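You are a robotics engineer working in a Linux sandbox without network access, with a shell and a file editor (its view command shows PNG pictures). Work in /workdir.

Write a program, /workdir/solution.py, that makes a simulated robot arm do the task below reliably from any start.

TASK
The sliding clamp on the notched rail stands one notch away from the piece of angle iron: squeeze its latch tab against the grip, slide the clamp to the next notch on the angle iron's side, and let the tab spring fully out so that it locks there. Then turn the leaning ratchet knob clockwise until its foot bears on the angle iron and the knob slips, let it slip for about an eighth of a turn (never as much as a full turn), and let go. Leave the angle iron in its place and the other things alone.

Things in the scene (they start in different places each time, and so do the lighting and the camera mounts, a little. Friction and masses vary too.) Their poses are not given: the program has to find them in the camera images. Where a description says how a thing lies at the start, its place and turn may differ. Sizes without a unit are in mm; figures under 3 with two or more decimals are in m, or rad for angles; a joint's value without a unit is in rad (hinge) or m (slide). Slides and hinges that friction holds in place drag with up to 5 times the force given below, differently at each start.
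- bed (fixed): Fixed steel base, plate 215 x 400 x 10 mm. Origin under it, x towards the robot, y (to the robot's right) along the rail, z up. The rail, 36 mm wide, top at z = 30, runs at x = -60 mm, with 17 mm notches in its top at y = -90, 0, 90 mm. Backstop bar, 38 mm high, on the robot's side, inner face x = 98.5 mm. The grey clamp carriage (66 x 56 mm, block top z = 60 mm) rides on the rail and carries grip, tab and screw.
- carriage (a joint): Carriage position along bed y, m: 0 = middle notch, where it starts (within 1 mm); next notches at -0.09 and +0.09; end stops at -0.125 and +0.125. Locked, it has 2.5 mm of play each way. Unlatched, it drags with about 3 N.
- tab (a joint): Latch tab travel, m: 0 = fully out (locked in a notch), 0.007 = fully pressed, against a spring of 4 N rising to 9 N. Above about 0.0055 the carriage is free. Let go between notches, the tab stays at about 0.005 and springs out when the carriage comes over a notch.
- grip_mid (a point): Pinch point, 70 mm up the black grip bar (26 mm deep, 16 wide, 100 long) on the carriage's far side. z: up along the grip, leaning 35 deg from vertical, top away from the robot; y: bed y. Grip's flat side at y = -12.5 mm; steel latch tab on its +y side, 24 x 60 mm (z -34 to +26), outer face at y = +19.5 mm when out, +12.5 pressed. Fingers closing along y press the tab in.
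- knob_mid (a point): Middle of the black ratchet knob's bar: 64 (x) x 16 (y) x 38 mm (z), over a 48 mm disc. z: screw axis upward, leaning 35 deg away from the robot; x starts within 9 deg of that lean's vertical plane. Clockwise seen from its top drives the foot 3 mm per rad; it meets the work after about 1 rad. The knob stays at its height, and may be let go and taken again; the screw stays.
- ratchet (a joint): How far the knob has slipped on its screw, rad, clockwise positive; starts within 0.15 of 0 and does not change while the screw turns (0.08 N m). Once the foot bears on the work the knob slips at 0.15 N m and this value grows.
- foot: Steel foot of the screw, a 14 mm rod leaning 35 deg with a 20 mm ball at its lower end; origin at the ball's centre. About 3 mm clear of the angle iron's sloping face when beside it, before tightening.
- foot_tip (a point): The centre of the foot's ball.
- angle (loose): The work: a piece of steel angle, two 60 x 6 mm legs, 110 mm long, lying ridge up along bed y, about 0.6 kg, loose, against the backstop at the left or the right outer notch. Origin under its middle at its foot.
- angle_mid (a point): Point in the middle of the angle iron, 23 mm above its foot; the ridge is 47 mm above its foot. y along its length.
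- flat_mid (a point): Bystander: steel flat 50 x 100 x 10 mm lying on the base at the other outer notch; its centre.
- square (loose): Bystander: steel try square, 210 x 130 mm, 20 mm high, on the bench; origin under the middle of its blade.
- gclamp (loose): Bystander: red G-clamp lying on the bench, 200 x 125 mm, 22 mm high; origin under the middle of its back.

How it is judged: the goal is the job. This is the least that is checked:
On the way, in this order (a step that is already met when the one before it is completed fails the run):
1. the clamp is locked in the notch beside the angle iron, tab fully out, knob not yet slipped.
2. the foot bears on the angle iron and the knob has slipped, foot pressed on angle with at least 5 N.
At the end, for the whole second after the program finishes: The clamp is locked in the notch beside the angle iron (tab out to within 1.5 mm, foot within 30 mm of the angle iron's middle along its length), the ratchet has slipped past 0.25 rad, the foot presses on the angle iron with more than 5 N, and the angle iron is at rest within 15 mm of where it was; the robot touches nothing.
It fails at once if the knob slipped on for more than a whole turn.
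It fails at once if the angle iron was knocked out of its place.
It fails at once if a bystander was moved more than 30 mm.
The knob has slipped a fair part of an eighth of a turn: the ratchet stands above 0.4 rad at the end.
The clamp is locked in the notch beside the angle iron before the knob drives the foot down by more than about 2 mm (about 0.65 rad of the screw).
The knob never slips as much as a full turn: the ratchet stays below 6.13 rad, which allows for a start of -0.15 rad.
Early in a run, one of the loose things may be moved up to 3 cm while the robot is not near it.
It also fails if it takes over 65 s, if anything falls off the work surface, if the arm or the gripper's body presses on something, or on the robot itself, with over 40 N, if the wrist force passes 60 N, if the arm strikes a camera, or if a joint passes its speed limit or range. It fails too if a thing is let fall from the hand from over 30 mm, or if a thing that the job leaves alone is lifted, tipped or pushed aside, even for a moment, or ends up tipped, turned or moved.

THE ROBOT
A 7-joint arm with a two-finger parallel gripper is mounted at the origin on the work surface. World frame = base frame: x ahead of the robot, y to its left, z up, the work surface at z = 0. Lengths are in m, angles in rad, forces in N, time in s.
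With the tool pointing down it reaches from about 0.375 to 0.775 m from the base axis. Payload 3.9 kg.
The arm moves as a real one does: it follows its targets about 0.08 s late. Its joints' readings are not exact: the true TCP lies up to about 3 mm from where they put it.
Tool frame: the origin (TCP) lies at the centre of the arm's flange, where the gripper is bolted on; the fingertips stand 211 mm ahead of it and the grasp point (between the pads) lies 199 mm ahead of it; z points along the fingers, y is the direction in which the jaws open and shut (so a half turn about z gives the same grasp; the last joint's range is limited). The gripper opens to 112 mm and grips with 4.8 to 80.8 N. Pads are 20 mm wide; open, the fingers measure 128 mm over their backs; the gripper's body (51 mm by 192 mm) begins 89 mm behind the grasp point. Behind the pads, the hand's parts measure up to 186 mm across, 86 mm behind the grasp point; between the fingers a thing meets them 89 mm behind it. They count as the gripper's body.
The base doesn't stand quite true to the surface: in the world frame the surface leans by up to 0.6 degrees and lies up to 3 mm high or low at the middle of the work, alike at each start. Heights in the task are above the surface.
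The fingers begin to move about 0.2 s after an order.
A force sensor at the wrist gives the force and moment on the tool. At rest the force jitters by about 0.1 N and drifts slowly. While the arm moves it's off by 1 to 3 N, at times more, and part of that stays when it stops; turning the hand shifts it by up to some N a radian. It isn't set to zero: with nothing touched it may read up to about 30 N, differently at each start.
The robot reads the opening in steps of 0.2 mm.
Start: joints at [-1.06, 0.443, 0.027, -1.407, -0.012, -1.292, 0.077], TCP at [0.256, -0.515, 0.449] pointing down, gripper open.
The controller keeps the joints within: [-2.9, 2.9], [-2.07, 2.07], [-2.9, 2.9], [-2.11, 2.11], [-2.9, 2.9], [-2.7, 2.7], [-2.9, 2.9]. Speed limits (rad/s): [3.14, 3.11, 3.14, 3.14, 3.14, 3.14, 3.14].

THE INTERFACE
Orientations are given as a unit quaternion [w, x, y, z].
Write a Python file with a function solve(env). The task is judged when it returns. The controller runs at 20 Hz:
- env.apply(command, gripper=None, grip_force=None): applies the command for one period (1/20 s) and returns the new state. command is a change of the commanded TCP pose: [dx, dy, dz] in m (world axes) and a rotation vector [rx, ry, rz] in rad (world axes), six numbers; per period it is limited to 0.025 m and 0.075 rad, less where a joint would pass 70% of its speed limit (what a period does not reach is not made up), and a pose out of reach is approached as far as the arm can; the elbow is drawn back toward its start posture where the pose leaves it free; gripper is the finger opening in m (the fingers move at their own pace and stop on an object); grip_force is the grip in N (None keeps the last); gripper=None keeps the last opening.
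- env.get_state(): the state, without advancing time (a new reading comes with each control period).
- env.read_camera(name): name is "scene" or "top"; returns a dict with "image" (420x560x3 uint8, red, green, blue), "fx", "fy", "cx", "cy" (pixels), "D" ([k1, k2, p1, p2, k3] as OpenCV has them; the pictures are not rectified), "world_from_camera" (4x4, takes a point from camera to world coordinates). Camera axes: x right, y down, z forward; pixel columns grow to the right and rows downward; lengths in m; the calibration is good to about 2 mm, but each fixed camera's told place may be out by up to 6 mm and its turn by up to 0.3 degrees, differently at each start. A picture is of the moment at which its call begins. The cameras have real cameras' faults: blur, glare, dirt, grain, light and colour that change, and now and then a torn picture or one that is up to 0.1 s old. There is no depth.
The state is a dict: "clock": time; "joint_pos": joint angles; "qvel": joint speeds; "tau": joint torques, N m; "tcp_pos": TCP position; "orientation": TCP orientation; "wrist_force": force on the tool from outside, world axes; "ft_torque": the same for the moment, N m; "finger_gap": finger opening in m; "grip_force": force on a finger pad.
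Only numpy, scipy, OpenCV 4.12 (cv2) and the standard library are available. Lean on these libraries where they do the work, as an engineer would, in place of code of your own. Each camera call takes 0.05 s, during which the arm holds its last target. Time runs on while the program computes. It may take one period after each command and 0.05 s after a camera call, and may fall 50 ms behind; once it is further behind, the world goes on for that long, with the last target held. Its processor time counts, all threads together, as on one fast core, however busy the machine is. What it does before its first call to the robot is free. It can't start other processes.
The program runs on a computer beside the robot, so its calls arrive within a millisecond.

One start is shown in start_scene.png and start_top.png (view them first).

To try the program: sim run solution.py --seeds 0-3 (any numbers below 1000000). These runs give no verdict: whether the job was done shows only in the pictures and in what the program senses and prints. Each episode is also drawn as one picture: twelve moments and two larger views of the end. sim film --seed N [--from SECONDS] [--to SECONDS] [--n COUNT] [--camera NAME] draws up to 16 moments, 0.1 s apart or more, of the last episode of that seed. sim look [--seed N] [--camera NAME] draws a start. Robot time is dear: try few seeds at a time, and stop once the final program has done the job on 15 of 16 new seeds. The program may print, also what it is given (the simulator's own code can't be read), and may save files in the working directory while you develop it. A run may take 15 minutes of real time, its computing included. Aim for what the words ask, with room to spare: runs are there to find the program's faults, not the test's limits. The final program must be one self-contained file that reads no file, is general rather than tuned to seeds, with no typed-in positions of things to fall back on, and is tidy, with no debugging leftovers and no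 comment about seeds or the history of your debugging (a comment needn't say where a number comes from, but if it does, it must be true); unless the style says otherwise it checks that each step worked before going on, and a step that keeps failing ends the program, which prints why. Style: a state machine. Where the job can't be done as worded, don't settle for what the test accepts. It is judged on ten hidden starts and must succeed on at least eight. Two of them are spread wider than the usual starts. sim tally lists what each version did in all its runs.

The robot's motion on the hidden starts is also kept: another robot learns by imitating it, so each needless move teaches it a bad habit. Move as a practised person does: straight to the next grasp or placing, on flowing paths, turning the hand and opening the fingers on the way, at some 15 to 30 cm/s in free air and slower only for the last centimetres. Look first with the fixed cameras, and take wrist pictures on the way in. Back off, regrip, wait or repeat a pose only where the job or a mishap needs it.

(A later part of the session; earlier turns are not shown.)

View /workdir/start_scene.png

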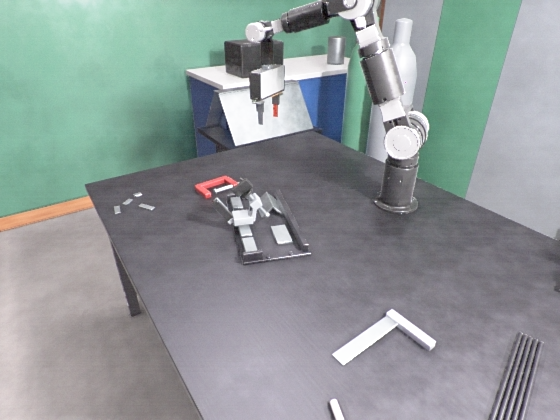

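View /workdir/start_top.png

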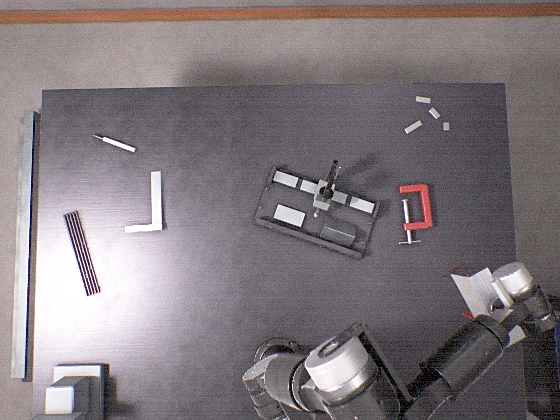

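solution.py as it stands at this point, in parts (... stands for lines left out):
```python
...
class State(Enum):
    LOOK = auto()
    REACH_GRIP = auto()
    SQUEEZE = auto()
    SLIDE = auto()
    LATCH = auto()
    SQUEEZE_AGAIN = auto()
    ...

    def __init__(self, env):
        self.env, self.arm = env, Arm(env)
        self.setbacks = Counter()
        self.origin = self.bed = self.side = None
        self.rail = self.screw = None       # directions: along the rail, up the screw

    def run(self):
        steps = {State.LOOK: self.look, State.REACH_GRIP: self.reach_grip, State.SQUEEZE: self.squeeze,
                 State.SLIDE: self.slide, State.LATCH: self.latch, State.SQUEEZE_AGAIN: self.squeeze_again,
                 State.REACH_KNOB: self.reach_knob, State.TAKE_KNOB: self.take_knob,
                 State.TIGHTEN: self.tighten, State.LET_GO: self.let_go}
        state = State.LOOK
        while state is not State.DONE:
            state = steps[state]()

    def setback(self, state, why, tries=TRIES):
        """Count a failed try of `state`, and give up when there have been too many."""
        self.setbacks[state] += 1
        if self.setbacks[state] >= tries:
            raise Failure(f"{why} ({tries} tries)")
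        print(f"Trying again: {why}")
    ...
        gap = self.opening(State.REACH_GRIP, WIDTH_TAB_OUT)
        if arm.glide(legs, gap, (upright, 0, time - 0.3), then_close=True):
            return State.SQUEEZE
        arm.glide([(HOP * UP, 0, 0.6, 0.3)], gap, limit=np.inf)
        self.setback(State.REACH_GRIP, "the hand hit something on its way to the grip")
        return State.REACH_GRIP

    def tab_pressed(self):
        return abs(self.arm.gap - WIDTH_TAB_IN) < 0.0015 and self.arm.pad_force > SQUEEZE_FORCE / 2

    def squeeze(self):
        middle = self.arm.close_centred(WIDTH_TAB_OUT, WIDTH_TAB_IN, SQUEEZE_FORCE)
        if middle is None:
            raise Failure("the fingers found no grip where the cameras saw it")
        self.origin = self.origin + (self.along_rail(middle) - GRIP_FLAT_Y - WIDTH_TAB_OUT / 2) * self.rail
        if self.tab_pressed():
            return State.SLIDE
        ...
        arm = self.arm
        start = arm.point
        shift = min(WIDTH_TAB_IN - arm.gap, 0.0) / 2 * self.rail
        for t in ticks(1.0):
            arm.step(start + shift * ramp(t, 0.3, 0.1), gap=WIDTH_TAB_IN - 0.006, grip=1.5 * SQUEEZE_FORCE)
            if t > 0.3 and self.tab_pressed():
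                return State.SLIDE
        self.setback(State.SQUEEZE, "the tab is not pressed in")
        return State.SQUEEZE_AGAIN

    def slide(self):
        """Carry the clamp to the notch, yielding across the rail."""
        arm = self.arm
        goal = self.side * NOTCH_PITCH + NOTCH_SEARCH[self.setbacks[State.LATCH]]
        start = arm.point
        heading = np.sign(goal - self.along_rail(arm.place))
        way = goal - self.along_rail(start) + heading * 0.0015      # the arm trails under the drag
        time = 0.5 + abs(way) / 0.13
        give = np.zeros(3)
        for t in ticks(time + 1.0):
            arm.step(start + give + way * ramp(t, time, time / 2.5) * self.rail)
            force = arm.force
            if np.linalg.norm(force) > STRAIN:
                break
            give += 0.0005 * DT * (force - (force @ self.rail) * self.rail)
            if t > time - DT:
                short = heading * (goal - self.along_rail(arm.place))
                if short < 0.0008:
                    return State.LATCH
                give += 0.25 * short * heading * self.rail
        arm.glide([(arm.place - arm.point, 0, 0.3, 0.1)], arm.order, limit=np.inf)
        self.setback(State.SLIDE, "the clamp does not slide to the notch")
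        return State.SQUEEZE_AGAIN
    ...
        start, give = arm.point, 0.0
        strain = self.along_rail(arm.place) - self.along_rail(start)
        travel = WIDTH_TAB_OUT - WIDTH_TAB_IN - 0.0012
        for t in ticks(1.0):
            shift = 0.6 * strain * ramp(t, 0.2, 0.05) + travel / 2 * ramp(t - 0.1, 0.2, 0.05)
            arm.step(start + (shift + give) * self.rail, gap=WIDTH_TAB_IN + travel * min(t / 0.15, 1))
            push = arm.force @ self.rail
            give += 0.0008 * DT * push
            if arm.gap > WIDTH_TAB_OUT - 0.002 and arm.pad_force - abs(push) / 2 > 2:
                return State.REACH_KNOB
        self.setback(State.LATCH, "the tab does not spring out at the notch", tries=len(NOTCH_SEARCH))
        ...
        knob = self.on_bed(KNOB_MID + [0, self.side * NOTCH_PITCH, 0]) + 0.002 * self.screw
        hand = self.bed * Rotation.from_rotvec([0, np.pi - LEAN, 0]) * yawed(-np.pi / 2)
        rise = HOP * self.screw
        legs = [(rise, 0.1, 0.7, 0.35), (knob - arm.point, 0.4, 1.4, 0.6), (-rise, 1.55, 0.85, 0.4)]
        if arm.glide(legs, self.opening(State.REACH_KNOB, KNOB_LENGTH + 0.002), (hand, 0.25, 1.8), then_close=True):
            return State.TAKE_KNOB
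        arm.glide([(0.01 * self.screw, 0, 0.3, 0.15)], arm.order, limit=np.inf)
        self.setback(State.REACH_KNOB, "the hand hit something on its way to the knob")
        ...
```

```bash
cd /workdir; python3 - <<'E'
s=open('p2.py').read()
def rep(a,b):
    global s
    assert s.count(a)==1,a
    s=s.replace(a,b)
a=s.index("    def slide(self)");b=s.index("        arm.glide([(arm.place - arm.point")
s=s[:a]+'''    def slide(self):
        """Carry the clamp to the notch, yielding across the rail and leading by what the drag holds back."""
        arm = self.arm
        goal = self.side * NOTCH_PITCH + NOTCH_SEARCH[self.setbacks[State.LATCH]]
        start = arm.point
        heading = np.sign(goal - self.along_rail(arm.place))
        way = goal - self.along_rail(start)
        time = 0.5 + abs(way) / 0.13
        give, lead = np.zeros(3), 0.0
        ordered = [self.along_rail(start)] * 2
        for t in ticks(time + 1.0):
            arm.step(start + give + (way * ramp(t, time, time / 2.5) + lead) * self.rail)
            ordered.append(self.along_rail(arm.point))
            force, here = arm.force, self.along_rail(arm.place)
            if np.linalg.norm(force) > STRAIN:
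                break
            if t > time - DT and heading * (goal - here) < 0.0008:
                return State.LATCH
            give += 0.0005 * DT * (force - (force @ self.rail) * self.rail)
            lead += 0.25 * (ordered[-3] - here - lead)      # a free arm is two periods behind its orders
'''+s[b:]
rep("""        for t in ticks(1.0):
            shift = 0.6 * strain""","""        for t in ticks(1.5):
            shift = 0.8 * strain""")
rep("give += 0.0008 * DT * push","give += 0.0015 * DT * push")
rep("abs(push) / 2 > 2:","abs(push) / 2 > 1.5:")
rep("""        legs = [(rise, 0.1, 0.7, 0.35), (knob - arm.point, 0.4, 1.4, 0.6), (-rise, 1.55, 0.85, 0.4)]
        if arm.glide(legs, self.opening(State.REACH_KNOB, KNOB_LENGTH + 0.002), (hand, 0.25, 1.8), then_close=True):
""","""        legs = [(rise, 0, 0.7, 0.35), (knob - arm.point, 0.3, 1.4, 0.6), (-rise, 1.45, 0.85, 0.4)]
        gap = self.opening(State.REACH_KNOB, KNOB_LENGTH + 0.002)
        if arm.open(gap) and arm.glide(legs, gap, (hand, 0.15, 1.8), then_close=True):
""")
rep("""            raise Failure("the fingers found no grip where the cameras saw it")
""","""            self.setback(State.STAND_BACK, "the fingers found no grip where the cameras saw it")
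            return State.STAND_BACK
""")
rep("    SQUEEZE = auto()\n","    STAND_BACK = auto()\n    SQUEEZE = auto()\n")
rep("""        steps = {State.LOOK: self.look, State.REACH_GRIP: self.reach_grip, State.SQUEEZE: self.squeeze,
                 State.SLIDE: self.slide, State.LATCH: self.latch, State.SQUEEZE_AGAIN: self.squeeze_again,
                 State.REACH_KNOB: self.reach_knob, State.TAKE_KNOB: self.take_knob,
                 State.TIGHTEN: self.tighten, State.LET_GO: self.let_go}
""","""        steps = {State.LOOK: self.look,
                 State.REACH_GRIP: self.reach_grip,
                 State.STAND_BACK: self.stand_back,
                 State.SQUEEZE: self.squeeze,
                 State.SLIDE: self.slide,
                 State.LATCH: self.latch,
                 State.SQUEEZE_AGAIN: self.squeeze_again,
                 State.REACH_KNOB: self.reach_knob,
                 State.TAKE_KNOB: self.take_knob,
                 State.TIGHTEN: self.tighten,
                 State.LET_GO: self.let_go}
""")
rep("        self.setbacks = Counter()\n","        self.home = self.arm.point\n        self.setbacks = Counter()\n")
rep("""        arm.glide([(HOP * UP, 0, 0.6, 0.3)], gap, limit=np.inf)
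""","""        arm.glide([((self.home - arm.point) * UP, 0, 1.0, 0.5)], gap, limit=np.inf)
""")
rep("    def tab_pressed(self):",'''    def stand_back(self):
        """Return to where the arm does not hide the bed, for a new look."""
        way = self.home - self.arm.point
        legs = [(way * UP, 0, 1.2, 0.6), (way * [1, 1, 0], 0.8, np.linalg.norm(way) / 0.28 + 0.8, 0.8)]
        if not self.arm.glide(legs, FULL_GAP):
            raise Failure("the hand hit something while standing back")
        return State.LOOK

    def tab_pressed(self):''')
open('p2.py','w').write(s)
E
cat > stress.sh <<'E'
cat p1.py p2.py > solution.py; (cat solution.py; echo "$2"; cat wrap.py) > dev.py
sim run dev.py --seeds $1 > o.txt; grep -v ' ID ' o.txt
awk '/^seed/{s=$2; sub(":","",s)} / ID /{print "mv data/"$2".pkl data/r"s".pkl"}' o.txt | sh
E
sh stress.sh 8 "EASY_REACH=0.808"
sh stress.sh 12 "NOTCH_SEARCH=tuple(x+0.005 for x in NOTCH_SEARCH)"
sh stress.sh 11 "
_s=survey
def survey(a,b):
    o,y,s=_s(a,b); return o+yawed(y).apply([0.006,0.019,0]),y,s
"
python3 summ.py 8 12 11; python3 plot.py 8 12 11; python3 show.py 11 slide,latch;python3 show.py 12 latch,squeeze_again,slide | awk 'NR>20 && NR%2'
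```

View /workdir/z.png

```text
seed 8: ran (15.1 s)
  peaks (forces smoothed over 0.04 s; joint_speed as a share of its limit): {'wrist_N': 18.97, 'joint_speed': 0.38}
  printed:
    The knob slipped 0.78 rad after 1.40 rad of tightening.
seed 8 drawn, picture: /workdir/pics/film_25_8.png
1 run
seed 12: ran (29.7 s)
  peaks (forces smoothed over 0.04 s; joint_speed as a share of its limit): {'wrist_N': 20.64, 'joint_speed': 0.38}
  printed:
    Trying again: the tab does not spring out at the notch
    Trying again: the clamp does not slide to the notch
    Trying again: the tab does not spring out at the notch
    Trying again: the tab does not spring out at the notch
    Trying again: the tab does not spring out at the notch
    The knob slipped 0.79 rad after 1.92 rad of tightening.
seed 12 drawn, picture: /workdir/pics/film_26_12.png
1 run
seed 11: stopped at 3.35 s: the force at the wrist passed 60 N (3.35 s)
  peaks (forces smoothed over 0.04 s; joint_speed as a share of its limit): {'wrist_N': 64.67, 'joint_speed': 0.14}
seed 11 drawn, picture: /workdir/pics/film_27_11.png
1 run
8 side 1.0 dy 3.0 arrive -0.7 knob off [-0.6 -3.1 -0.3] tip 9.3 q4 -0.66 q7 -1.80..0.28 | t,F reip 4.0/3 sqze 1.0/7 slde 1.3/19 lach 0.4/15 reob 2.6/7 taob 0.8/6 tien 2.5/7 lego 1.1/6 late -0.00
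12 side -1.0 dy -7.1 arrive 1.3 knob off [-0.3 -6.  -0.3] tip 2.3 q4 -0.44 q7 -0.87..1.78 | t,F reip 4.0/4 sqze 0.9/9 slde 7.8/20 lach 6.4/18 sqin 1.5/22 reob 2.6/8 taob 0.9/11 tien 3.0/10 lego 1.1/11 late -0.00
11 side 1.0 dy 1.9 arrive -0.5 knob off [-3.5 -2.1  2.9] tip 0.2 q4 -0.60 q7 -1.07..1.58 | t,F reip 3.5/3 sqze 1.0/7 slde 1.5/20 lach 0.4/10 reob 2.4/14 taob 0.8/7 tien 3.0/5 lego 1.1/21 late 0.00
8 [-0.016  0.002 -0.011  0.025 -0.014  1.077 -0.011 -0.015 -0.008] free after [-0.025 -0.021 -0.008] [-0.2 -0.9  0.4]
12 [ 5.000e-03  3.000e-03 -5.000e-03 -1.000e-03  0.000e+00  1.053e+00
  1.300e-02 -3.500e-02 -4.400e-02] free after [ 0.049  0.016 -0.009] [-0.5  0.   0.4]
11 [ 0.006  0.012  0.006 -0.004  0.004  1.091  0.011 -0.004 -0.003] free after [ 0.004 -0.005 -0.017] [-0.5 -0.3  0.3]
 4.80 slide   [-132.5   -0.3  102.9] e [-0.5  0.3  0.1] F [ 5.1  0.3  0.5] T [  -85 -1195    41] gap 24.5/19.0 gf 29.9 q4 -1.26 q7 0.58
 4.85 slide   [-132.5   -0.2  102.9] e [-0.5  0.3  0.1] F [ 4.4 -0.2  0.3] T [   21 -1064    12] gap 24.5/19.0 gf 29.9 q4 -1.26 q7 0.58
 4.90 slide   [-132.4   -0.2  102.9] e [-0.4  0.7  0.2] F [ 2.7 -2.1 -1.5] T [ 403 -613  -21] gap 24.5/19.0 gf 29.9 q4 -1.26 q7 0.58
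 4.95 slide   [-132.4   -0.2  102.9] e [-0.3  1.6  0.2] F [ 0.6 -4.8 -2.7] T [ 994 -192   22] gap 24.5/19.0 gf 29.9 q4 -1.26 q7 0.58
 5.00 slide   [-132.5   -0.2  102.8] e [-0.2  3.5  0.1] F [ 3.1 -5.2 -0.4] T [1093 -774   55] gap 24.5/19.0 gf 29.9 q4 -1.26 q7 0.58
 5.05 slide   [-132.5   -0.1  102.8] e [-0.2  6.3  0.2] F [ 5.1 -7.0 11.7] T [ 1497 -1162   131] gap 24.5/19.0 gf 30.0 q4 -1.26 q7 0.58
 5.10 slide   [-132.5    0.2  102.7] e [-0.1  9.8  0.2] F [ 5.3 -9.2 16.5] T [ 1898 -1096   235] gap 24.6/19.0 gf 30.0 q4 -1.26 q7 0.57
 5.15 slide   [-132.5    2.2  102.7] e [  0.1  12.6   0.5] F [  3.5 -10.8  14.3] T [1963 -653  334] gap 24.6/19.0 gf 30.0 q4 -1.27 q7 0.56
 5.20 slide   [-132.5    6.4  102.7] e [  0.2  14.0   0.9] F [  1.4 -10.7   9.8] T [1890 -322  390] gap 24.6/19.0 gf 30.1 q4 -1.28 q7 0.56
 5.25 slide   [-132.5   12.3  102.7] e [  0.3  14.2   1.2] F [ 0.4 -9.1  8.5] T [1811 -164  420] gap 24.6/19.0 gf 30.1 q4 -1.29 q7 0.55
 5.30 slide   [-132.5   19.0  102.7] e [  0.3  13.8   1.5] F [ 0.6 -8.3  6.8] T [1742 -134  402] gap 24.6/19.0 gf 30.1 q4 -1.29 q7 0.54
 5.35 slide   [-132.5   25.8  102.7] e [  0.3  13.3   1.7] F [ 0.9 -9.4  5.8] T [1704 -138  397] gap 24.6/19.0 gf 30.0 q4 -1.30 q7 0.53
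 5.40 slide   [-132.5   32.5  102.7] e [  0.3  13.0   1.9] F [ 0.4 -8.9  5.4] T [1699 -136  377] gap 24.6/19.0 gf 30.0 q4 -1.31 q7 0.52
 5.45 slide   [-132.5   39.0  102.7] e [  0.3  12.8   2.0] F [ 0.5 -8.8  3.9] T [1705 -112  399] gap 24.6/19.0 gf 30.0 q4 -1.32 q7 0.51
 5.50 slide   [-132.5   45.4  102.7] e [  0.3  12.8   2.2] F [ 0.1 -9.4  3.3] T [1709  -91  379] gap 24.6/19.0 gf 30.0 q4 -1.33 q7 0.50
 5.55 slide   [-132.5   51.8  102.7] e [  0.3  12.7   2.3] F [ 0.7 -9.5  3.2] T [1700  -79  376] gap 24.6/19.0 gf 30.0 q4 -1.34 q7 0.49
 5.60 slide   [-132.5   58.1  102.7] e [  0.3  12.6   2.4] F [ 0.6 -7.9  2.5] T [1670  -82  381] gap 24.6/19.0 gf 30.0 q4 -1.35 q7 0.48
 5.65 slide   [-132.5   64.1  102.7] e [  0.3  12.1   2.5] F [ 1.0 -8.7  0.7] T [1616  -76  361] gap 24.6/19.0 gf 30.0 q4 -1.35 q7 0.47
 5.70 slide   [-132.5   69.7  102.6] e [  0.4  11.4   2.6] F [ 0.3 -6.0  0.8] T [1546  -88  355] gap 24.5/19.0 gf 30.0 q4 -1.36 q7 0.46
 5.75 slide   [-132.5   74.5  102.6] e [  0.4  10.6   2.6] F [ 0.7 -6.1  1.1] T [1498 -101  341] gap 24.5/19.0 gf 30.0 q4 -1.36 q7 0.46
 5.80 slide   [-132.5   78.3  102.6] e [ 0.4  9.7  2.6] F [ 0.2 -6.2  0.6] T [1456 -125  326] gap 24.5/19.0 gf 30.0 q4 -1.37 q7 0.45
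 5.85 slide   [-132.5   81.0  102.6] e [ 0.4  9.0  2.6] F [ 0.3 -6.2  1.1] T [1441 -121  319] gap 24.5/19.0 gf 30.0 q4 -1.37 q7 0.45
 5.90 slide   [-132.5   82.6  102.6] e [ 0.4  8.4  2.7] F [ 0.6 -7.0  1.2] T [1432 -122  316] gap 24.5/19.0 gf 30.0 q4 -1.37 q7 0.44
 5.95 slide   [-132.5   83.3  102.6] e [ 0.4  8.1  2.7] F [ 0.5 -7.1  1.1] T [1447 -108  310] gap 24.5/19.0 gf 30.0 q4 -1.37 q7 0.44
 6.00 slide   [-132.5   83.5  102.6] e [ 0.4  8.0  2.7] F [ 0.7 -7.8  1.8] T [1555 -122  329] gap 24.5/19.0 gf 30.0 q4 -1.37 q7 0.44
 6.05 slide   [-132.5   83.7  102.6] e [ 0.4  9.4  2.8] F [ 0.5 -8.6  1.7] T [1681  -61  359] gap 24.6/19.0 gf 30.0 q4 -1.37 q7 0.44
 6.10 slide   [-132.5   84.7  102.6] e [  0.5  10.1   2.8] F [ 0.5 -8.0  1.2] T [ 1634    22   378] gap 24.6/19.0 gf 30.0 q4 -1.38 q7 0.44
 6.15 slide   [-132.5   86.3  102.6] e [  0.5  10.1   2.8] F [ 0.0 -8.3  0.9] T [ 1561    51   379] gap 24.6/19.0 gf 30.0 q4 -1.38 q7 0.43
 6.20 slide   [-132.5   88.0  102.6] e [ 0.5  9.7  2.9] F [ 0.4 -7.6  0.2] T [ 1517    40   371] gap 24.5/19.0 gf 30.0 q4 -1.38 q7 0.43
 6.25 slide   [-132.5   89.5  102.6] e [ 0.5  9.1  2.9] F [ 0.0 -7.2 -0.5] T [ 1465    29   357] gap 24.5/19.0 gf 30.0 q4 -1.38 q7 0.43
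 6.30 latch   [-132.5   90.4  102.6] e [ 0.5  8.7  2.9] F [ 0.3 -6.6 -0.5] T [ 1413    21   335] gap 24.5/26.9 gf 30.0 q4 -1.38 q7 0.43
 6.35 latch   [-132.5   90.7  102.6] e [ 0.5  7.5  2.9] F [ 0.7 -7.3 -0.8] T [1513  -89  319] gap 24.5/28.9 gf 30.0 q4 -1.38 q7 0.43
 6.40 latch   [-132.5   90.7  102.6] e [ 0.5  5.3  2.9] F [ 0.3 -7.4 -0.8] T [ 1473    20   306] gap 24.5/30.8 gf 30.0 q4 -1.38 q7 0.43
 6.45 latch   [-132.4   90.7  102.6] e [ 0.5  3.5  2.9] F [-0.1 -5.9 -0.9] T [ 1162   130   263] gap 24.5/30.8 gf 30.0 q4 -1.38 q7 0.43
 6.50 latch   [-132.4   91.4  102.6] e [ 0.5  2.5  2.9] F [ 2.8 -2.2 -2.3] T [ 548 -429  155] gap 26.1/30.8 gf 10.1 q4 -1.38 q7 0.43
 6.55 latch   [-132.4   92.3  102.6] e [ 0.5  2.3  2.9] F [ 3.5 -1.9 -4.7] T [ 389 -620  125] gap 27.9/30.8 gf 8.3 q4 -1.38 q7 0.43
 6.60 latch   [-132.4   93.2  102.7] e [ 0.4  1.8  2.8] F [ 2.8  0.4 -7.3] T [-102 -493  114] gap 29.9/30.8 gf 5.8 q4 -1.38 q7 0.43
 6.65 latch   [-132.4   93.6  102.7] e [ 0.4  1.4  2.8] F [ 3.5 -1.8 -8.8] T [ 416 -646  119] gap 30.5/30.8 gf 6.5 q4 -1.38 q7 0.43
 6.20 slide   [-131.8  -80.4  102.6] e [ 1.3 -8.3  0.2] F [  4.5  11.8   1.3] T [-3360  -944  -506] gap 24.3/19.0 gf 30.0 q4 -1.10 q7 0.63
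 6.30 slide   [-131.7  -83.7  102.6] e [ 1.5 -6.8  0.2] F [ 2.5 12.0 -0.5] T [-3430  -647  -472] gap 24.3/19.0 gf 29.9 q4 -1.10 q7 0.64
 6.40 latch   [-131.7  -84.7  102.6] e [ 1.7 -6.2  0.2] F [-0.4 12.0 -2.0] T [-3413  -211  -404] gap 24.3/26.9 gf 29.9 q4 -1.09 q7 0.64
 6.50 latch   [-131.7  -84.7  102.6] e [ 1.7 -2.6  0.2] F [-0.6 10.4 -1.2] T [-2990  -117  -359] gap 24.3/30.8 gf 29.9 q4 -1.09 q7 0.64
 6.60 latch   [-131.7  -84.0  102.2] e [ 1.6  2.3  0.6] F [-0.0  5.7 11.0] T [-1982   -72  -211] gap 26.0/30.8 gf 6.5 q4 -1.10 q7 0.63
 6.70 latch   [-130.3  -84.3  100.4] e [ 0.2  5.0  2.4] F [ 0.1  0.2  0.3] T [-885   21 -284] gap 29.7/30.8 gf 0.0 q4 -1.11 q7 0.63
 6.80 latch   [-128.8  -83.9   99.8] e [-1.2  4.7  3.0] F [-0.2 -0.3  0.4] T [-904    9 -288] gap 30.7/30.8 gf 0.0 q4 -1.11 q7 0.62
 6.90 latch   [-129.2  -82.4  101.0] e [-0.9  3.3  1.8] F [ 0.1 -0.4  0.3] T [-925   25 -298] gap 30.8/30.8 gf 0.0 q4 -1.11 q7 0.62
 7.00 latch   [-129.7  -81.5  102.1] e [-0.4  2.3  0.7] F [-0.3 -2.3 -1.1] T [-527  -30 -285] gap 30.8/30.8 gf 1.0 q4 -1.11 q7 0.62
 7.10 latch   [-129.8  -81.4  102.6] e [-0.3  2.0  0.2] F [-0.3 -3.6 -2.4] T [-183   10 -271] gap 30.8/30.8 gf 1.7 q4 -1.11 q7 0.62
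 7.20 latch   [-129.7  -81.4  102.6] e [-0.3  1.5  0.2] F [-1.0 -5.9 -3.5] T [ 379  204 -254] gap 30.8/30.8 gf 3.0 q4 -1.11 q7 0.62
 7.30 latch   [-129.7  -81.4  102.6] e [-0.3  0.6  0.2] F [-1.3 -7.1 -3.7] T [ 660  297 -268] gap 30.8/30.8 gf 3.7 q4 -1.11 q7 0.62
 7.40 latch   [-129.7  -81.4  102.6] e [-0.4 -0.4  0.3] F [-2.4 -8.6 -4.0] T [ 977  519 -250] gap 31.0/30.8 gf 4.4 q4 -1.11 q7 0.62
 7.50 latch   [-129.8  -81.4  102.8] e [-0.3 -1.6  0.1] F [ 2.5 -6.1 -4.7] T [ 445 -569 -332] gap 31.0/30.8 gf 3.2 q4 -1.11 q7 0.62
 7.60 latch   [-130.8  -81.4  103.6] e [ 0.7 -2.6 -0.8] F [ 1.6 -3.6 -1.3] T [-103 -463 -341] gap 30.8/30.8 gf 1.9 q4 -1.11 q7 0.62
 7.70 latch   [-131.8  -81.4  105.0] e [ 1.7 -3.2 -2.1] F [-0.0 -1.7 -1.2] T [-501 -108 -314] gap 30.8/30.8 gf 1.0 q4 -1.11 q7 0.62
 7.80 latch   [-132.5  -81.6  106.5] e [ 2.4 -3.4 -3.6] F [-0.1  0.0  0.5] T [-936   40 -302] gap 30.8/30.8 gf 0.0 q4 -1.10 q7 0.62
 7.90 squeeze [-132.4  -82.6  107.0] e [ 2.3 -2.4 -4.2] F [-0.5  0.6  0.2] T [-920   28 -293] gap 30.8/19.0 gf 0.0 q4 -1.10 q7 0.62
 8.00 squeeze [-131.7  -84.0  105.9] e [ 1.6 -1.8 -3.1] F [-0.3  0.5  0.1] T [-920   32 -298] gap 30.8/19.0 gf 0.0 q4 -1.10 q7 0.62
 8.10 squeeze [-131.3  -84.6  105.1] e [ 1.3 -2.6 -2.3] F [-1.8  9.5  6.5] T [-2891   547  -312] gap 28.1/19.0 gf 4.3 q4 -1.09 q7 0.63
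 8.20 slide   [-131.4  -84.8  105.1] e [ 1.3 -3.2 -2.3] F [-1.7  8.7  6.9] T [-2983   362  -486] gap 24.0/19.0 gf 45.0 q4 -1.09 q7 0.63
 8.30 slide   [-131.4  -84.8  105.2] e [ 1.3 -3.7 -2.1] F [-0.1  7.3  5.2] T [-2533    40  -478] gap 24.0/19.0 gf 44.9 q4 -1.09 q7 0.63
 8.40 slide   [-131.4  -84.7  105.2] e [ 1.3 -3.3 -1.9] F [ 0.7  5.3  4.5] T [-2047  -136  -464] gap 24.2/19.0 gf 44.9 q4 -1.09 q7 0.63
 8.50 slide   [-131.4  -84.7  105.2] e [ 1.3 -2.2 -1.6] F [ 1.5  3.4  4.1] T [-1638  -309  -471] gap 24.2/19.0 gf 44.9 q4 -1.09 q7 0.63
 8.60 slide   [-131.4  -84.7  105.2] e [ 1.4 -0.5 -1.4] F [-0.6  3.3  4.2] T [-1678   193  -411] gap 24.2/19.0 gf 44.9 q4 -1.09 q7 0.62
 8.70 slide   [-131.4  -84.7  105.1] e [ 1.4  0.8 -1.1] F [  0.7   1.9  16.4] T [-1373  -117  -389] gap 24.2/19.0 gf 45.0 q4 -1.09 q7 0.62
 8.80 slide   [-131.5  -84.7  105.0] e [ 1.4  1.8 -0.4] F [  0.5   0.6  18.9] T [-1123   -55  -348] gap 24.2/19.0 gf 45.0 q4 -1.09 q7 0.62
 8.90 slide   [-131.4  -84.7  105.1] e [ 1.5  2.9  0.5] F [-2.1 -0.7 11.9] T [-897  558 -286] gap 24.2/19.0 gf 45.0 q4 -1.09 q7 0.62
 9.00 slide   [-131.4  -84.6  105.1] e [ 1.4  3.9  1.2] F [-4.3 -2.4  8.6] T [-686  944 -226] gap 24.2/19.0 gf 45.0 q4 -1.09 q7 0.62
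 9.10 slide   [-131.4  -84.6  105.1] e [ 1.2  4.9  1.6] F [-5.6 -3.5  6.6] T [-471 1209 -151] gap 24.2/19.0 gf 45.0 q4 -1.09 q7 0.61
 9.20 slide   [-131.4  -84.6  105.1] e [ 0.9  6.0  2.0] F [-6.6 -4.3  4.8] T [-307 1398  -94] gap 24.2/19.0 gf 45.0 q4 -1.09 q7 0.61
 9.30 slide   [-131.4  -84.6  105.1] e [ 0.6  7.0  2.2] F [-7.3 -5.4  3.5] T [-161 1533  -21] gap 24.2/19.0 gf 45.0 q4 -1.09 q7 0.61
 9.40 slide   [-131.5  -84.6  105.1] e [ 0.3  8.0  2.4] F [-7.8 -6.0  2.6] T [ -22 1636   45] gap 24.2/19.0 gf 45.0 q4 -1.10 q7 0.61
 9.50 slide   [-131.5  -84.6  105.1] e [-0.1  9.0  2.6] F [-7.5 -7.8  2.4] T [  313  1533    71] gap 24.2/19.0 gf 45.1 q4 -1.10 q7 0.61
 9.60 slide   [-131.5  -84.5  105.1] e [-0.5 10.0  2.7] F [-7.1 -9.5  1.8] T [  583  1466    88] gap 24.3/19.0 gf 45.1 q4 -1.10 q7 0.61
 9.70 slide   [-131.5  -84.5  105.1] e [-0.8 11.0  2.8] F [ -6.8 -11.0   1.3] T [  836  1411   106] gap 24.3/19.0 gf 45.1 q4 -1.10 q7 0.60
 9.80 slide   [-131.5  -84.5  105.1] e [-0.9 11.0  2.7] F [ -6.8 -10.8   1.4] T [  800  1465   106] gap 24.3/19.0 gf 45.1 q4 -1.10 q7 0.60
 9.90 slide   [-131.5  -84.6  105.1] e [-0.5  5.8  1.4] F [-4.9 -7.1 -4.2] T [ -72 1026  -34] gap 24.3/19.0 gf 45.1 q4 -1.10 q7 0.61
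10.00 slide   [-131.5  -84.7  105.1] e [-0.1  0.7  0.1] F [-3.6  2.0 -0.3] T [-2081   874  -371] gap 24.2/19.0 gf 45.0 q4 -1.09 q7 0.61
10.10 squeeze [-131.4  -84.7  105.1] e [-0.1  0.1 -0.1] F [-2.8  2.0 -2.1] T [-1911   763  -416] gap 24.2/19.0 gf 45.0 q4 -1.09 q7 0.61
10.20 squeeze [-131.4  -84.7  105.2] e [-0.1  0.1 -0.1] F [-3.2  1.6 -4.3] T [-1795   841  -444] gap 24.2/19.0 gf 45.0 q4 -1.09 q7 0.61
10.30 squeeze [-131.4  -84.7  105.2] e [-0.1  0.1 -0.1] F [-3.1  1.2 -5.2] T [-1741   837  -449] gap 24.2/19.0 gf 45.0 q4 -1.09 q7 0.61
10.40 slide   [-131.4  -84.7  105.2] e [-0.1  0.2 -0.1] F [-2.9  1.3 -5.4] T [-1660   792  -401] gap 24.2/19.0 gf 44.9 q4 -1.09 q7 0.61
10.50 slide   [-131.4  -84.6  105.2] e [-0.2  0.7 -0.4] F [-2.0 -1.2 -5.8] T [-1091   575  -391] gap 24.2/19.0 gf 44.9 q4 -1.09 q7 0.61
10.60 slide   [-131.5  -84.6  105.2] e [-0.3  1.7 -0.6] F [-1.0 -3.2 -6.1] T [-626  370 -392] gap 24.2/19.0 gf 44.9 q4 -1.09 q7 0.61
10.70 slide   [-131.5  -84.6  105.2] e [-0.3  2.9 -0.9] F [ 0.0 -6.2 -6.6] T [  75  149 -281] gap 24.2/19.0 gf 44.9 q4 -1.09 q7 0.61
10.80 slide   [-131.5  -84.6  105.1] e [-0.3  4.1 -1.2] F [ 1.8 -7.5  1.8] T [ 513 -325 -195] gap 24.2/19.0 gf 44.9 q4 -1.09 q7 0.61
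10.90 slide   [-131.5  -84.6  105.1] e [-0.2  5.1 -1.3] F [ 3.1 -7.7 10.7] T [ 649 -581 -173] gap 24.2/19.0 gf 45.0 q4 -1.09 q7 0.61
11.00 slide   [-131.5  -84.5  105.0] e [-0.1  6.1 -0.8] F [ 3.0 -8.8 15.8] T [ 892 -626 -136] gap 24.2/19.0 gf 45.0 q4 -1.09 q7 0.61
11.10 slide   [-131.5  -84.5  105.1] e [ 0.1  7.1 -0.0] F [  0.3 -10.1   9.7] T [1064  -17  -73] gap 24.2/19.0 gf 45.0 q4 -1.09 q7 0.61
11.20 slide   [-131.5  -84.5  105.1] e [ 0.1  8.1  0.5] F [ -2.2 -11.2   6.5] T [ 1265   411     2] gap 24.3/19.0 gf 45.0 q4 -1.09 q7 0.61
11.30 slide   [-131.5  -84.3  105.1] e [ 0.0  8.9  0.8] F [ -3.3 -11.5   4.6] T [ 1255   711    69] gap 24.3/19.0 gf 45.0 q4 -1.09 q7 0.60
11.40 slide   [-131.5  -83.9  105.1] e [-0.1  9.5  1.1] F [ -4.1 -11.5   3.5] T [ 1260   906   131] gap 24.2/19.0 gf 45.0 q4 -1.09 q7 0.60
11.50 slide   [-131.5  -83.6  105.1] e [-0.3 10.0  1.3] F [ -5.2 -11.3   2.8] T [ 1278  1050   193] gap 24.2/19.0 gf 45.1 q4 -1.10 q7 0.60
11.60 slide   [-131.5  -83.2  105.1] e [-0.6 10.3  1.4] F [ -3.5 -11.7   3.8] T [ 1268   755   171] gap 24.2/19.0 gf 45.1 q4 -1.10 q7 0.60
11.70 slide   [-131.5  -82.7  105.1] e [-0.8 10.3  1.6] F [ -2.5 -12.0   2.9] T [ 1217   580   167] gap 24.2/19.0 gf 45.1 q4 -1.10 q7 0.60
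11.80 slide   [-131.5  -82.4  105.1] e [-0.9 10.4  1.7] F [ -2.1 -12.0   2.7] T [ 1229   515   164] gap 24.2/19.0 gf 45.1 q4 -1.10 q7 0.60
11.90 latch   [-131.5  -82.2  105.1] e [-1.0 10.5  1.9] F [ -1.9 -11.7   2.6] T [ 1163   408   166] gap 24.2/26.9 gf 45.1 q4 -1.10 q7 0.60
12.00 latch   [-131.5  -82.2  105.2] e [-1.0  5.4  1.8] F [ -1.7 -10.8 -11.8] T [ 886  292   89] gap 24.2/30.8 gf 45.0 q4 -1.10 q7 0.60
12.10 latch   [-131.3  -81.6  105.5] e [-1.3  0.3  1.5] F [ -3.6   1.7 -12.0] T [-998  714 -185] gap 26.0/30.8 gf 8.4 q4 -1.09 q7 0.61
12.20 latch   [-131.5  -81.0  106.2] e [-1.0  1.0  0.8] F [-0.7  0.9  0.4] T [-960   57 -289] gap 29.7/30.8 gf 0.0 q4 -1.09 q7 0.61
12.30 latch   [-131.5  -81.1  106.2] e [-1.1  1.2  0.8] F [-0.1 -0.1 -0.3] T [-890   -3 -287] gap 30.7/30.8 gf 0.0 q4 -1.09 q7 0.61
12.40 latch   [-131.5  -81.0  106.2] e [-1.0  1.2  0.8] F [-0.2  0.4  0.1] T [-919   51 -299] gap 30.8/30.8 gf 0.0 q4 -1.09 q7 0.61
12.50 latch   [-131.5  -81.0  106.2] e [-1.1  1.3  0.8] F [-0.2  0.3  0.1] T [-918   40 -297] gap 30.8/30.8 gf 0.0 q4 -1.09 q7 0.61
12.60 latch   [-131.5  -81.1  106.2] e [-1.1  1.3  0.8] F [ 0.0  0.3  0.2] T [-919   42 -312] gap 30.8/30.8 gf 0.0 q4 -1.09 q7 0.61
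12.70 latch   [-131.5  -80.9  106.2] e [-1.0  1.3  0.8] F [ 0.2 -0.0 -0.2] T [-904   36 -311] gap 30.8/30.8 gf 0.0 q4 -1.09 q7 0.61
12.80 latch   [-131.8  -80.4  106.2] e [-0.8  0.8  0.7] F [ 0.2  0.2  0.2] T [-911   24 -311] gap 30.8/30.8 gf 0.0 q4 -1.09 q7 0.61
12.90 latch   [-132.1  -79.8  106.2] e [-0.5  0.3  0.7] F [ 0.0 -0.1  0.4] T [-928   54 -310] gap 30.8/30.8 gf 0.0 q4 -1.09 q7 0.61
13.00 latch   [-132.4  -79.4  106.7] e [-0.1 -0.1  0.3] F [-0.1  0.0 -0.1] T [-921   42 -317] gap 30.8/30.8 gf 0.0 q4 -1.09 q7 0.61
13.10 latch   [-132.7  -79.3  107.4] e [ 0.1 -0.2 -0.5] F [ 0.2  0.0  0.3] T [-926   47 -317] gap 30.8/30.8 gf 0.0 q4 -1.09 q7 0.61
13.20 latch   [-132.8  -79.3  107.8] e [ 0.2 -0.2 -0.8] F [-0.0  0.1  0.3] T [-925   43 -319] gap 30.8/30.8 gf 0.0 q4 -1.09 q7 0.61
13.30 latch   [-132.8  -79.3  107.9] e [ 0.3 -0.2 -0.9] F [ 0.2 -0.0  0.1] T [-925   61 -316] gap 30.8/30.8 gf 0.0 q4 -1.09 q7 0.60
13.40 squeeze [-132.8  -79.3  107.9] e [ 0.3 -0.3 -0.9] F [ 0.4 -0.2  0.1] T [-908   37 -322] gap 30.8/19.0 gf 0.0 q4 -1.09 q7 0.60
13.50 squeeze [-132.9  -79.1  107.9] e [ 0.3 -1.1 -0.9] F [ 1.0 -1.2 -0.1] T [-625 -115 -322] gap 30.8/19.0 gf 0.6 q4 -1.09 q7 0.60
13.60 squeeze [-132.9  -80.3  107.9] e [ 0.4 -1.4 -0.9] F [  3.4 -14.1  -7.8] T [2037 -872 -311] gap 28.2/19.0 gf 6.5 q4 -1.09 q7 0.60
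13.70 slide   [-132.9  -80.9  107.9] e [ 0.4 -1.5 -0.9] F [ 4.2 -8.0 -9.5] T [ 404 -870 -636] gap 24.2/19.0 gf 45.0 q4 -1.09 q7 0.60
13.80 slide   [-132.9  -80.9  107.9] e [ 0.5 -2.2 -1.2] F [ 4.3 -8.3 -9.7] T [ 426 -915 -664] gap 24.2/19.0 gf 45.0 q4 -1.09 q7 0.60
13.90 slide   [-132.9  -81.0  108.0] e [ 0.6 -4.0 -1.7] F [  2.3   0.1 -17.9] T [-1523  -438  -747] gap 24.2/19.0 gf 45.0 q4 -1.09 q7 0.61
14.00 slide   [-132.9  -81.1  108.0] e [ 0.8 -6.5 -2.5] F [  5.6   6.4 -10.5] T [-2579 -1143  -825] gap 24.0/19.0 gf 45.0 q4 -1.08 q7 0.61
14.10 slide   [-132.9  -81.4  108.0] e [ 1.0 -9.2 -3.1] F [ 7.2 12.7 -3.8] T [-3600 -1560  -773] gap 24.0/19.0 gf 45.0 q4 -1.08 q7 0.62
14.20 slide   [-132.9  -83.5  108.0] e [ 1.4 -9.7 -3.4] F [ 7.4 12.1 -4.0] T [-3449 -1638  -833] gap 24.0/19.0 gf 45.0 q4 -1.07 q7 0.62
14.30 slide   [-132.8  -85.3  108.0] e [ 1.7 -9.5 -3.6] F [ 7.2 12.3 -3.5] T [-3447 -1515  -828] gap 24.0/19.0 gf 45.0 q4 -1.07 q7 0.62
14.40 slide   [-132.8  -86.4  108.0] e [ 2.1 -9.5 -3.8] F [ 5.9 12.5 -3.6] T [-3435 -1296  -817] gap 24.0/19.0 gf 45.0 q4 -1.07 q7 0.62
14.50 slide   [-132.8  -87.0  108.0] e [ 2.4 -9.6 -4.0] F [ 4.7 12.5 -3.8] T [-3420 -1014  -810] gap 24.0/19.0 gf 45.0 q4 -1.07 q7 0.62
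14.60 slide   [-132.8  -87.3  108.0] e [ 2.6 -9.7 -4.2] F [ 3.5 12.4 -3.7] T [-3425  -781  -815] gap 24.0/19.0 gf 45.0 q4 -1.07 q7 0.62
14.70 slide   [-132.8  -87.6  108.0] e [ 2.8 -9.8 -4.3] F [ 2.7 12.3 -3.6] T [-3428  -620  -806] gap 24.0/19.0 gf 45.0 q4 -1.07 q7 0.63
14.80 latch   [-132.8  -87.8  108.0] e [ 2.9 -9.9 -4.5] F [ 1.7 12.0 -3.3] T [-3359  -437  -803] gap 24.0/26.9 gf 45.0 q4 -1.07 q7 0.63
14.90 latch   [-132.8  -87.8  107.9] e [ 3.0 -5.1 -4.4] F [  4.2   9.5  13.1] T [-2692 -1010  -759] gap 24.0/30.8 gf 45.1 q4 -1.07 q7 0.62
15.00 latch   [-133.0  -86.9  107.6] e [ 3.1  1.1 -4.2] F [  4.3   1.6  11.1] T [-955 -955 -287] gap 26.0/30.8 gf 8.7 q4 -1.08 q7 0.62
15.10 latch   [-133.0  -85.5  106.5] e [ 3.2  1.5 -3.0] F [-0.4  0.5 -0.3] T [-928   41 -298] gap 29.7/30.8 gf 0.0 q4 -1.09 q7 0.61
15.20 latch   [-131.6  -85.0  105.1] e [ 1.7  1.2 -1.6] F [ 0.0  0.4  0.1] T [-916   27 -299] gap 30.7/30.8 gf 0.0 q4 -1.09 q7 0.61
15.30 latch   [-130.8  -84.8  104.4] e [ 1.0  1.0 -0.9] F [-0.3  0.5 -0.0] T [-902   32 -297] gap 30.8/30.8 gf 0.0 q4 -1.09 q7 0.61
15.40 latch   [-130.4  -84.5  103.9] e [ 0.6  0.7 -0.4] F [-0.5 -0.5  0.4] T [-770   71 -298] gap 30.8/30.8 gf 0.3 q4 -1.09 q7 0.61
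15.50 latch   [-130.4  -84.4  103.7] e [ 0.5  0.7 -0.2] F [-0.4 -1.3  1.1] T [-672   91 -293] gap 30.8/30.8 gf 0.6 q4 -1.09 q7 0.61
15.60 latch   [-130.4  -84.4  103.6] e [ 0.5  0.5 -0.2] F [-0.6 -1.2  1.2] T [-628  137 -288] gap 30.8/30.8 gf 0.6 q4 -1.09 q7 0.61
15.70 latch   [-130.4  -84.5  104.0] e [ 0.5  0.4 -0.5] F [-0.1 -0.1  0.1] T [-853   29 -309] gap 30.8/30.8 gf 0.2 q4 -1.09 q7 0.61
15.80 latch   [-130.5  -84.5  104.2] e [ 0.6  0.3 -0.8] F [-0.0 -0.1  0.1] T [-878   30 -309] gap 30.8/30.8 gf 0.0 q4 -1.09 q7 0.61
15.90 latch   [-130.5  -84.4  104.2] e [ 0.6  0.3 -0.8] F [-0.0 -1.4 -1.0] T [-584   51 -303] gap 30.8/30.8 gf 0.8 q4 -1.09 q7 0.61
16.00 latch   [-130.5  -84.4  104.2] e [ 0.6  0.1 -0.8] F [-0.1 -1.2 -0.9] T [-591   77 -298] gap 30.8/30.8 gf 0.8 q4 -1.09 q7 0.61
16.10 latch   [-130.5  -84.4  104.2] e [ 0.6 -0.1 -0.8] F [ 0.0 -1.2 -1.0] T [-595   81 -303] gap 30.8/30.8 gf 0.7 q4 -1.09 q7 0.61
16.20 latch   [-130.5  -84.4  104.2] e [ 0.6 -0.2 -0.8] F [-0.0 -1.2 -1.0] T [-596   73 -296] gap 30.8/30.8 gf 0.8 q4 -1.09 q7 0.61
16.30 squeeze [-130.5  -84.4  104.2] e [ 0.6 -0.4 -0.8] F [-0.1 -1.2 -0.9] T [-596   74 -297] gap 30.8/19.0 gf 0.8 q4 -1.09 q7 0.61
16.40 squeeze [-130.5  -84.4  104.2] e [ 0.6 -1.1 -0.8] F [ 0.0 -1.2 -0.9] T [-591   66 -301] gap 30.8/19.0 gf 0.7 q4 -1.09 q7 0.61
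16.50 squeeze [-130.4  -85.5  104.3] e [ 0.6 -1.5 -0.8] F [ -4.7 -16.5 -13.1] T [2355 1037 -238] gap 28.2/19.0 gf 7.3 q4 -1.09 q7 0.61
16.60 slide   [-130.4  -85.8  104.4] e [ 0.5 -1.9 -0.9] F [ -5.0  -8.2 -17.7] T [ 432 1061 -546] gap 24.2/19.0 gf 45.0 q4 -1.09 q7 0.61
16.70 slide   [-130.4  -85.8  104.4] e [ 0.4 -2.0 -1.4] F [ -5.0  -8.2 -17.9] T [ 438 1067 -552] gap 24.2/19.0 gf 45.0 q4 -1.09 q7 0.61
16.80 slide   [-130.4  -85.8  104.4] e [ 0.2 -0.6 -2.2] F [ -5.1  -8.2 -17.9] T [ 386 1095 -549] gap 24.2/19.0 gf 45.0 q4 -1.09 q7 0.61
16.90 slide   [-130.4  -85.8  104.3] e [-0.1  1.9 -3.1] F [-2.5 -6.9 -7.0] T [ 204  491 -509] gap 24.2/19.0 gf 45.0 q4 -1.09 q7 0.61
17.00 slide   [-130.5  -85.7  104.2] e [-0.2  5.2 -3.5] F [  2.2 -11.0  12.8] T [1253 -611 -330] gap 24.3/19.0 gf 45.0 q4 -1.09 q7 0.61
17.10 slide   [-130.5  -84.9  104.2] e [-0.1  7.5 -3.0] F [ -1.0 -12.3   7.5] T [1268   23 -236] gap 24.3/19.0 gf 45.1 q4 -1.10 q7 0.60
17.20 slide   [-130.5  -82.8  104.2] e [-0.1  7.7 -2.6] F [ -2.0 -12.1   5.6] T [1177  282 -176] gap 24.3/19.0 gf 45.1 q4 -1.10 q7 0.60
17.30 slide   [-130.5  -80.7  104.2] e [-0.2  7.2 -2.3] F [ -1.5 -11.5   4.4] T [1185  229 -198] gap 24.3/19.0 gf 45.1 q4 -1.11 q7 0.60
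17.40 slide   [-130.5  -79.4  104.2] e [-0.3  6.8 -2.1] F [ -1.3 -11.6   4.3] T [1178  265 -214] gap 24.3/19.0 gf 45.1 q4 -1.11 q7 0.60
17.50 slide   [-130.5  -78.9  104.2] e [-0.4  6.8 -1.8] F [ -1.7 -11.6   3.4] T [1196  303 -203] gap 24.3/19.0 gf 45.1 q4 -1.11 q7 0.60
17.60 latch   [-130.5  -78.7  104.2] e [-0.4  6.8 -1.7] F [ -1.6 -11.3   3.4] T [1157  215 -202] gap 24.3/26.9 gf 45.0 q4 -1.11 q7 0.60
17.70 latch   [-130.5  -78.7  104.2] e [-0.4  3.2 -1.7] F [ -0.8 -10.4   1.2] T [ 947   33 -220] gap 24.3/30.8 gf 45.0 q4 -1.11 q7 0.60
17.80 latch   [-130.4  -78.0  104.4] e [-0.5 -0.4 -1.8] F [ -3.3  -0.4 -11.1] T [-824  754 -268] gap 26.0/30.8 gf 9.2 q4 -1.11 q7 0.60
17.90 latch   [-130.6  -76.9  105.4] e [-0.3 -0.8 -2.8] F [-0.2  0.9  0.6] T [-949   54 -296] gap 29.7/30.8 gf 0.0 q4 -1.11 q7 0.60
18.00 latch   [-131.4  -76.7  105.9] e [ 0.5 -0.9 -3.3] F [-0.3  0.3  0.7] T [-894   38 -305] gap 30.7/30.8 gf 0.0 q4 -1.11 q7 0.60
18.10 latch   [-131.9  -76.6  105.8] e [ 0.9 -0.9 -3.3] F [-0.1  0.6  0.3] T [-928   54 -316] gap 30.8/30.8 gf 0.0 q4 -1.10 q7 0.60
18.20 latch   [-131.8  -76.5  104.7] e [ 0.9 -1.0 -2.1] F [ 0.1  0.3  0.2] T [-912   55 -318] gap 30.8/30.8 gf 0.0 q4 -1.10 q7 0.60
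18.30 latch   [-131.8  -76.3  103.8] e [ 0.8 -1.1 -1.3] F [-0.3 -0.1  0.2] T [-920   49 -313] gap 30.8/30.8 gf 0.0 q4 -1.10 q7 0.60
18.40 latch   [-131.8  -76.2  103.4] e [ 0.8 -1.2 -0.9] F [-0.2  0.2  0.5] T [-907   47 -305] gap 30.8/30.8 gf 0.0 q4 -1.10 q7 0.60
18.50 latch   [-131.8  -76.2  103.3] e [ 0.9 -1.2 -0.7] F [-0.0  0.2  0.2] T [-912   48 -308] gap 30.8/30.8 gf 0.0 q4 -1.10 q7 0.60
18.60 latch   [-131.8  -76.2  103.2] e [ 0.9 -1.2 -0.7] F [-0.1  0.5  0.4] T [-907   48 -306] gap 30.8/30.8 gf 0.0 q4 -1.10 q7 0.60
18.70 latch   [-131.7  -76.4  103.2] e [ 0.8 -0.9 -0.7] F [-0.5  0.3  0.9] T [-888   29 -297] gap 30.8/30.8 gf 0.0 q4 -1.10 q7 0.60
18.80 latch   [-131.4  -76.9  103.2] e [ 0.5 -0.3 -0.7] F [-0.3 -0.0  0.5] T [-909   39 -308] gap 30.8/30.8 gf 0.0 q4 -1.10 q7 0.60
18.90 latch   [-131.3  -77.1  103.2] e [ 0.4 -0.1 -0.7] F [-0.1  0.3  0.6] T [-900   43 -303] gap 30.8/30.8 gf 0.0 q4 -1.10 q7 0.60
19.00 latch   [-131.3  -77.2  103.2] e [ 0.3 -0.0 -0.7] F [-0.4  0.2  0.7] T [-895   38 -293] gap 30.8/30.8 gf 0.0 q4 -1.10 q7 0.60
19.10 squeeze [-131.3  -77.2  103.2] e [ 0.3  0.0 -0.7] F [-0.3  0.2  0.7] T [-894   34 -295] gap 30.8/19.0 gf 0.0 q4 -1.10 q7 0.60
19.20 squeeze [-131.2  -77.2  103.3] e [ 0.3 -0.6 -0.7] F [-0.1  0.4  0.7] T [-938   43 -296] gap 30.8/19.0 gf 0.0 q4 -1.10 q7 0.60
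19.30 squeeze [-131.2  -78.2  103.3] e [ 0.2 -1.1 -0.7] F [-0.8  5.4  2.3] T [-2358   171  -292] gap 28.1/19.0 gf 4.0 q4 -1.10 q7 0.60
19.40 slide   [-131.2  -78.8  103.3] e [ 0.3 -1.2 -0.7] F [ 0.5  2.2  4.1] T [-1355  -223  -371] gap 24.2/19.0 gf 44.9 q4 -1.10 q7 0.60
19.50 slide   [-131.2  -78.8  103.3] e [ 0.3 -1.9 -0.6] F [ 1.5  3.2  1.7] T [-1595  -357  -459] gap 24.2/19.0 gf 44.9 q4 -1.10 q7 0.61
19.60 slide   [-131.2  -78.9  103.3] e [ 0.3 -4.6 -0.6] F [ 1.8  9.9  2.0] T [-2914  -331  -525] gap 24.0/19.0 gf 45.0 q4 -1.09 q7 0.61
19.70 slide   [-131.2  -79.9  103.3] e [ 0.4 -7.8 -0.5] F [  3.5  13.4   2.9] T [-3345  -654  -535] gap 24.0/19.0 gf 45.0 q4 -1.09 q7 0.61
19.80 slide   [-131.2  -83.5  103.3] e [ 0.5 -9.1 -0.4] F [  4.1  13.2   2.5] T [-3181  -843  -602] gap 24.0/19.0 gf 45.1 q4 -1.08 q7 0.62
19.90 slide   [-131.2  -87.1  103.3] e [ 0.7 -9.1 -0.2] F [  4.5  12.0   2.7] T [-3050  -888  -611] gap 24.0/19.0 gf 45.1 q4 -1.07 q7 0.62
20.00 slide   [-131.2  -89.0  103.4] e [ 0.9 -8.7 -0.1] F [  4.1  12.0   1.6] T [-3017  -740  -624] gap 24.0/19.0 gf 45.1 q4 -1.07 q7 0.63
20.10 slide   [-131.1  -89.8  103.4] e [ 1.1 -9.0 -0.0] F [  3.6  12.1   0.8] T [-3041  -629  -626] gap 24.0/19.0 gf 45.1 q4 -1.06 q7 0.63
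20.20 slide   [-131.1  -90.3  103.4] e [ 1.3 -9.2  0.0] F [  2.7  12.2   0.5] T [-3053  -555  -634] gap 24.0/19.0 gf 45.1 q4 -1.06 q7 0.63
20.30 slide   [-131.1  -90.8  103.4] e [ 1.5 -9.3  0.1] F [  2.5  12.3   0.3] T [-3045  -481  -644] gap 24.0/19.0 gf 45.1 q4 -1.06 q7 0.63
20.40 slide   [-131.1  -91.2  103.4] e [ 1.6 -9.3  0.1] F [ 2.1 12.2 -0.1] T [-3050  -441  -635] gap 24.0/19.0 gf 45.1 q4 -1.06 q7 0.63
20.50 latch   [-131.1  -91.4  103.4] e [ 1.7 -9.3  0.1] F [ 1.4 11.7 -0.7] T [-2992  -293  -633] gap 24.0/26.9 gf 45.1 q4 -1.06 q7 0.63
20.60 latch   [-131.1  -91.4  103.3] e [ 1.7 -4.7  0.2] F [-1.3  9.4 10.7] T [-2465   344  -574] gap 24.0/30.8 gf 45.1 q4 -1.06 q7 0.63
20.70 latch   [-131.2  -90.5  103.0] e [ 1.7  1.2  0.4] F [  0.5   1.5  12.6] T [-846 -111 -275] gap 26.0/30.8 gf 9.0 q4 -1.07 q7 0.62
20.80 latch   [-131.1  -88.6  102.8] e [ 1.6  1.2  0.6] F [-3.3  4.2  7.8] T [-1689   637  -257] gap 29.7/30.8 gf 4.5 q4 -1.08 q7 0.62
```

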